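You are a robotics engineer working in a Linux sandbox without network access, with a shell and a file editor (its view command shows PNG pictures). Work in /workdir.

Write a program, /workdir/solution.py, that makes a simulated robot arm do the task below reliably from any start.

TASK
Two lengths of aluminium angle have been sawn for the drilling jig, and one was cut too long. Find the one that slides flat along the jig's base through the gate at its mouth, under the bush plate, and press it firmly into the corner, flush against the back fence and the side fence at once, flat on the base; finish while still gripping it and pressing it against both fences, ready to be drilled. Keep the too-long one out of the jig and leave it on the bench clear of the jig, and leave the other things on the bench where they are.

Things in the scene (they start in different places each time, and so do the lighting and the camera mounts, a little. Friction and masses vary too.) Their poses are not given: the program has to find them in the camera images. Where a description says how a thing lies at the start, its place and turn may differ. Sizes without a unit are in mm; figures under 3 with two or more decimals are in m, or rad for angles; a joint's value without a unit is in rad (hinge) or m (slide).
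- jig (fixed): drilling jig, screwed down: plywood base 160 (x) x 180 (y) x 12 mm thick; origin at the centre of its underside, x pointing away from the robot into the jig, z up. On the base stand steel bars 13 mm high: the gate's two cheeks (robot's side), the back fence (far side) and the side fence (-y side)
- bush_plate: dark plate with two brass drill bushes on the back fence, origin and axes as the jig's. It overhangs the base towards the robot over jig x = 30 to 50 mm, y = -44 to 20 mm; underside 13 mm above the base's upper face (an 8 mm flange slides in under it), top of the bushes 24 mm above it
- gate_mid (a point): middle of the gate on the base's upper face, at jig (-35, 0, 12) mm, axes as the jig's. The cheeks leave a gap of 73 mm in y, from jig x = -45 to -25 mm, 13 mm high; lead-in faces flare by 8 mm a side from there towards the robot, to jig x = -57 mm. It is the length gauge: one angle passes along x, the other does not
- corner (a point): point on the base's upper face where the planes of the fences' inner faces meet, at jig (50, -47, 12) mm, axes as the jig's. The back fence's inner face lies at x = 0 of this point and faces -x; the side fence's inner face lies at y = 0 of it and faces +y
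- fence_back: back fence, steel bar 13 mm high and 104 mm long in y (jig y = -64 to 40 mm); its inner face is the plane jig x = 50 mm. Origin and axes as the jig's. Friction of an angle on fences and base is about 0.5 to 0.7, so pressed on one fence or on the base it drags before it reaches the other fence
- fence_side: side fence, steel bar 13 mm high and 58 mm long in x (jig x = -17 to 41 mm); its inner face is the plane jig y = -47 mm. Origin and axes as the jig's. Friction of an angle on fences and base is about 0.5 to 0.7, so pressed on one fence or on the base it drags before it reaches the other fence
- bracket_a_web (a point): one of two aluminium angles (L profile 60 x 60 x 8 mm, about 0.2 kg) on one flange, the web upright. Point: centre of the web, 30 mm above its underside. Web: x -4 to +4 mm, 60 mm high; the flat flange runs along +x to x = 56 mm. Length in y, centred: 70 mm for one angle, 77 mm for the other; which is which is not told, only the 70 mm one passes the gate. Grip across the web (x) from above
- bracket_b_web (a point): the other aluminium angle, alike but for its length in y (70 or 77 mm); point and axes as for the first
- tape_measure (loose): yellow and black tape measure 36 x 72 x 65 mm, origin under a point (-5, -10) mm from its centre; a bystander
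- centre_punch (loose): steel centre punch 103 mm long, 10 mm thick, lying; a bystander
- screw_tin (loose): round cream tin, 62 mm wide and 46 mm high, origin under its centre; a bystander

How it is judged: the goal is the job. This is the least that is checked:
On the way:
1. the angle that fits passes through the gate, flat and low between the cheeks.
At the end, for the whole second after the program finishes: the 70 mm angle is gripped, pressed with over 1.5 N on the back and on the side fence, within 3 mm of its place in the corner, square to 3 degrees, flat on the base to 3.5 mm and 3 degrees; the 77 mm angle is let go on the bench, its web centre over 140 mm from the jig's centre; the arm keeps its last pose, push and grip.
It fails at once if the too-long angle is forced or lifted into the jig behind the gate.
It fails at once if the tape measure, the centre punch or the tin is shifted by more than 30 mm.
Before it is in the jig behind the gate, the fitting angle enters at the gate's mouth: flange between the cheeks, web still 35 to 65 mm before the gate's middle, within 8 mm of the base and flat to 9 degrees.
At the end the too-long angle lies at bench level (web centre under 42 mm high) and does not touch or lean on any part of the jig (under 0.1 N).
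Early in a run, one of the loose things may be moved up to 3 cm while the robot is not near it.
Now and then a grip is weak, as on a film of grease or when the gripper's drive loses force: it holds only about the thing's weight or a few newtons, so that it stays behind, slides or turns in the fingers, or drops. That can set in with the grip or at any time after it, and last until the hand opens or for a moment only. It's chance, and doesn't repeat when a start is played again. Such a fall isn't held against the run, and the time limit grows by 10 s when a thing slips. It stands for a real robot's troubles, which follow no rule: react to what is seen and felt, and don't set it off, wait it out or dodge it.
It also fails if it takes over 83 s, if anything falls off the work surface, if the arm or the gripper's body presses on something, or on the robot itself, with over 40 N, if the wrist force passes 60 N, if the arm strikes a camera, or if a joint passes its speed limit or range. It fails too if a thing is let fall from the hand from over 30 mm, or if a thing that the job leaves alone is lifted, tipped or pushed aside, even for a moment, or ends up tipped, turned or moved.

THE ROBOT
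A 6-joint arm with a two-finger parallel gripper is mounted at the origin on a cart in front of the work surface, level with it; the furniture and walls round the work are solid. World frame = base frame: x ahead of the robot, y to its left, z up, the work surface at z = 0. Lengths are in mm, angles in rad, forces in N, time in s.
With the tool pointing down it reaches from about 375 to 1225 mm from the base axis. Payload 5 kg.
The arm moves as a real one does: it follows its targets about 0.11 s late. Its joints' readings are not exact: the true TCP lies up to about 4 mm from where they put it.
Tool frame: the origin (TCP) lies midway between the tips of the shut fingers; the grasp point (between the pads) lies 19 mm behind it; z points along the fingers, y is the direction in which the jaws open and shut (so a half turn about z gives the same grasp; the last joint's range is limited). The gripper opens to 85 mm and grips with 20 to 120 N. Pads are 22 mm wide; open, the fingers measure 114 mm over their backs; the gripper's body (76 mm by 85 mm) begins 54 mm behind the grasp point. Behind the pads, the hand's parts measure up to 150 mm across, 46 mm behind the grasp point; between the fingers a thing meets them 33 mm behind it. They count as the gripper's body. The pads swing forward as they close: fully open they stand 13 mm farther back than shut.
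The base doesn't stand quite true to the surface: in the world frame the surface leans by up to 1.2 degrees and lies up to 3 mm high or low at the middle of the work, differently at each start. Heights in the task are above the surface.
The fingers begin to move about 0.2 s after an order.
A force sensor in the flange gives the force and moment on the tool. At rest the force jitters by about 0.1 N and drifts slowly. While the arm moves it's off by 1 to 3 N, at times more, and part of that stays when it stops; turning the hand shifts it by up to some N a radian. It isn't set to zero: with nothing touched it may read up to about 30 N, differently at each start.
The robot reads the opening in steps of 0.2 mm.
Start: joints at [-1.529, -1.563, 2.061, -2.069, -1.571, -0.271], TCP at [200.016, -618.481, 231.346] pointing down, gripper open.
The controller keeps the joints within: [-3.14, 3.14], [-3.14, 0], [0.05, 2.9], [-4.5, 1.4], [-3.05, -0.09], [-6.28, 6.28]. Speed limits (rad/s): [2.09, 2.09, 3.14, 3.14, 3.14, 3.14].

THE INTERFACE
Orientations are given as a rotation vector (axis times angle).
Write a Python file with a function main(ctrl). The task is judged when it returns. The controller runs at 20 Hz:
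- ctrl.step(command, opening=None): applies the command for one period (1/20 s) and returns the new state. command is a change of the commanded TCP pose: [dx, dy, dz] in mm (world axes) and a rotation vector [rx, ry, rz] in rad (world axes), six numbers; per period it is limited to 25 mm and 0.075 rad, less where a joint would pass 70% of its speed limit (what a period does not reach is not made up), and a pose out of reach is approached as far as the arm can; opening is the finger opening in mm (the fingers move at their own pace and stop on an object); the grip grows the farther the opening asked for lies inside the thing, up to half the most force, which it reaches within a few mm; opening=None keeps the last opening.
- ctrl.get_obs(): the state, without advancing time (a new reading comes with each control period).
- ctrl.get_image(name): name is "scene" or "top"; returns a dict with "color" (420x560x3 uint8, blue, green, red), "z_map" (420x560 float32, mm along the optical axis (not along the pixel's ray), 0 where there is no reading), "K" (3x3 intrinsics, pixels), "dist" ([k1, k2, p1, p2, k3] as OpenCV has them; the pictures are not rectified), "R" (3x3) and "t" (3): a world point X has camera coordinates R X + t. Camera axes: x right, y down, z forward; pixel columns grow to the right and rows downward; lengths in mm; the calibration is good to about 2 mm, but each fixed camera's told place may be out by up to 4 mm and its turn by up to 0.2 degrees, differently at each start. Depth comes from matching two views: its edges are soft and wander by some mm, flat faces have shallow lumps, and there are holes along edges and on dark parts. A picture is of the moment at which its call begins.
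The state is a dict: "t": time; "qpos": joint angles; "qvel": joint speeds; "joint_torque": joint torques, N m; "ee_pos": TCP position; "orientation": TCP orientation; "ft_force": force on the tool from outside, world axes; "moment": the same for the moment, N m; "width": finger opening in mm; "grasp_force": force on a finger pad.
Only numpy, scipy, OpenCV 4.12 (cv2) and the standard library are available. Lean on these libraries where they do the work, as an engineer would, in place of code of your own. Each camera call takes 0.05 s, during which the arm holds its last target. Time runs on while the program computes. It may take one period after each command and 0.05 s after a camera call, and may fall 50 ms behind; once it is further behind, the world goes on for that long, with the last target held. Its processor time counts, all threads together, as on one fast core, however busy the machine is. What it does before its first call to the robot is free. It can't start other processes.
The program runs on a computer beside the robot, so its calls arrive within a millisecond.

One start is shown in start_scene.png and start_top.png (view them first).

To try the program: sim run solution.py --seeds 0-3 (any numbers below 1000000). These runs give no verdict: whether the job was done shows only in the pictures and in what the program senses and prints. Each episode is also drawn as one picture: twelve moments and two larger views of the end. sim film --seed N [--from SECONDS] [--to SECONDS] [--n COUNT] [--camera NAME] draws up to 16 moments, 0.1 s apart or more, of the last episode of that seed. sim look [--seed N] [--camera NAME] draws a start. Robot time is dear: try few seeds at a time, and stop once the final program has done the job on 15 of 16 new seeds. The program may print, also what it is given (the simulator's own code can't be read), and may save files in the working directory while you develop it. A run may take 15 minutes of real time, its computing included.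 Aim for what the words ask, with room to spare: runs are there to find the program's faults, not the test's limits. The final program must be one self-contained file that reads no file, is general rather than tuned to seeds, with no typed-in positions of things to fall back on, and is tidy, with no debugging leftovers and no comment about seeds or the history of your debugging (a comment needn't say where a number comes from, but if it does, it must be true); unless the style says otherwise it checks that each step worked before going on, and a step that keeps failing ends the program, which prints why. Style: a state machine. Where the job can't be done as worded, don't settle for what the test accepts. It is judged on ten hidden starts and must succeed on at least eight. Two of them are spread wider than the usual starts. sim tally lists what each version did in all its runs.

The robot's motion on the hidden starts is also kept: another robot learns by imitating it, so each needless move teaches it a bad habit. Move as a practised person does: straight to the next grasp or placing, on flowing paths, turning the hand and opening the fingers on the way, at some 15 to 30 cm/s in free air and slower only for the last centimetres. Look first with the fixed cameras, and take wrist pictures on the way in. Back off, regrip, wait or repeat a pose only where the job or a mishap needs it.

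View /workdir/start_scene.png

View /workdir/start_top.png

```bash
cd /workdir; ls -la; sim --help; sim run --help; sim look --help; sim film --help; nproc; python3 -V
```

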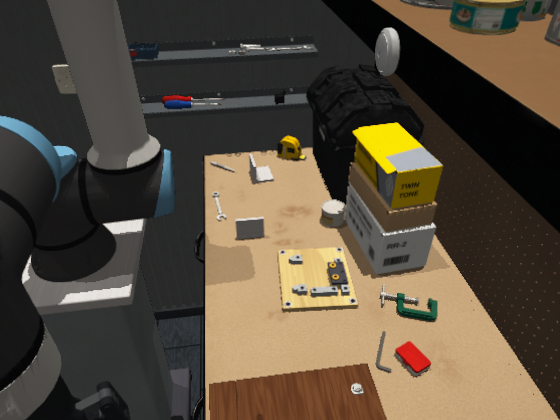

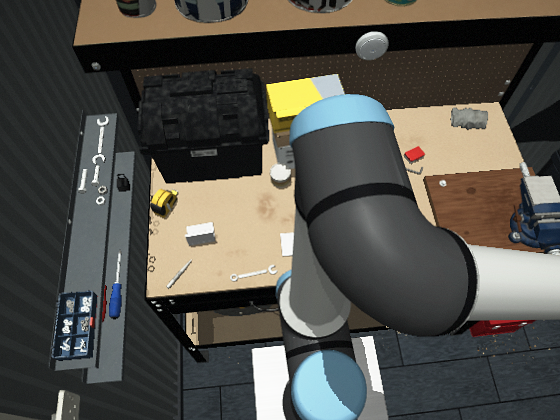

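```text
total 644
drwxr-xr-x  3 agent agent   4096 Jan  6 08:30 .
drwxr-xr-x 23 root  root    4096 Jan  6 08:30 ..
drwxr-xr-x  2 agent agent   4096 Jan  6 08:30 pics
-rw-r--r--  1 agent agent 282568 Jan  1  1970 start_scene.png
-rw-r--r--  1 agent agent 360615 Jan  1  1970 start_top.png
usage: sim [-h] {run,look,film,tally} ...

positional arguments:
  {run,look,film,tally}

options:
  -h, --help            show this help message and exit
usage: sim run [-h] [--seeds SEEDS] [--film] program

positional arguments:
  program

options:
  -h, --help     show this help message and exit
  --seeds SEEDS
  --film
usage: sim look [-h] [--seed SEED] [--camera CAMERA]

options:
  -h, --help       show this help message and exit
  --seed SEED
  --camera CAMERA
usage: sim film [-h] [--seed SEED] [--from START] [--to STOP] [--n N]
                [--camera CAMERA]

options:
  -h, --help       show this help message and exit
  --seed SEED
  --from START
  --to STOP
  --n N
  --camera CAMERA
4
Python 3.13.15
```

```bash
cd /workdir; mkdir -p d; cat > grab.py <<'E'
import numpy as np, pickle, time, os
def main(ctrl):
    o=ctrl.get_obs()
    d={'obs':o}
    for n in ('scene','top'):
        d[n]=ctrl.get_image(n)
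    d['scene2']=ctrl.get_image('scene')
    k=len(os.listdir('d'))
    pickle.dump(d,open('d/s%d.pkl'%k,'wb'))
    print(k,o)
    for n in ('scene','top'):
        c=d[n]; print(n,c['K'],c['dist'],c['R'],-np.array(c['R']).T@c['t'])
E
sim run grab.py --seeds 0-1; ls d pics; sim tally
```

```text
seed 0: ran (1.45 s)
  peaks (forces smoothed over 0.04 s; joint_speed as a share of its limit): {'wrist_N': 0.03, 'joint_speed': 0.0}
  printed:
    1 {'t': 0.0, 'qpos': array([-1.52900209, -1.56330091,  2.06120367, -2.06879933, -1.57079949,
           -0.27100517]), 'qvel': array([ 2.07955674e-03, -9.62610825e-04, -4.02415575e-03, -1.51027203e-03,
           -2.63637991e-03, -5.93567147e-05]), 'joint_torque': array([-3.42954372e-01, -4.12889200e+01, -4.16249165e+01, -4.15460995e+00,
            1.09420743e-03,  8.98124931e-03]), 'ee_pos': array([ 200.01509374, -618.47941876,  231.34435709]), 'orientation': array([ 2.54028062e+00, -1.84826216e+00,  9.39831422e-05]), 'ft_force': array([  6.55478923,  12.33183172, -20.63881891]), 'moment': array([ 0.41114437, -0.02336941,  0.11722079]), 'grasp_force': 0.0, 'width': 85.47}
    scene [[425.79883793   0.         275.0190674 ]
     [  0.         425.79883793 206.0839479 ]
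     [  0.           0.           1.        ]] [0.03256202 0.         0.         0.         0.        ] [[ 0.99241059 -0.12016873 -0.0260901 ]
     [-0.09287328 -0.5934044  -0.79952847]
     [ 0.08059634  0.79588359 -0.60006128]] [ 404.09282153 -838.28121228  708.55694068]
    top [[464.58582503   0.         285.97273773]
     [  0.         464.58582503 214.05722115]
     [  0.           0.           1.        ]] [-0.04687875  0.          0.          0.          0.        ] [[-0.08898677 -0.99600047 -0.00802625]
     [-0.88098817  0.08246552 -0.46589621]
     [ 0.46469473 -0.03438757 -0.88480297]] [ -92.19819343  101.24522074 1217.31231815]
seed 1: ran (1.45 s)
  peaks (forces smoothed over 0.04 s; joint_speed as a share of its limit): {'wrist_N': 0.03, 'joint_speed': 0.0}
  printed:
    0 {'t': 0.0, 'qpos': array([-1.52899958, -1.56329866,  2.06120029, -2.06880169, -1.57079878,
           -0.27099865]), 'qvel': array([-5.88866842e-04,  8.70136022e-04, -3.29626248e-03, -7.75388339e-05,
            4.13935041e-03,  2.90415741e-03]), 'joint_torque': array([ 7.54715367e-01, -4.21715401e+01, -4.13514678e+01, -4.12733709e+00,
            6.05386042e-02,  2.11422652e-02]), 'ee_pos': array([ 200.01697235, -618.48160778,  231.34533445]), 'orientation': array([ 2.54027507e+00, -1.84826589e+00,  9.82789794e-05]), 'ft_force': array([  1.76279407, -11.94628676,  -5.32712473]), 'moment': array([ 0.03273048, -0.0029738 ,  0.02634477]), 'grasp_force': 0.0, 'width': 85.47}
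    scene [[425.79883793   0.         275.0190674 ]
     [  0.         425.79883793 206.0839479 ]
     [  0.           0.           1.        ]] [0.03256202 0.         0.         0.         0.        ] [[ 0.99159455 -0.12817629 -0.0176378 ]
     [-0.09249239 -0.60691634 -0.78936539]
     [ 0.09047325  0.78436178 -0.61367027]] [ 431.09972194 -811.74864187  722.36428486]
    top [[464.58582503   0.         285.97273773]
     [  0.         464.58582503 214.05722115]
     [  0.           0.           1.        ]] [-0.04687875  0.          0.          0.          0.        ] [[-0.13411404 -0.990939   -0.00730164]
     [-0.89303295  0.12405063 -0.43255472]
     [ 0.42954111 -0.05149106 -0.90157812]] [ -70.2393565   104.67593744 1220.35234767]
2 run
d:
s0.pkl
s1.pkl

pics:
version 1, grab.py: 2 runs, on seeds 0-1; peak wrist force 0 N, highest fall 0 mm, largest shift of a thing to be left alone 0 mm
The program as it stands hasn't run.
```

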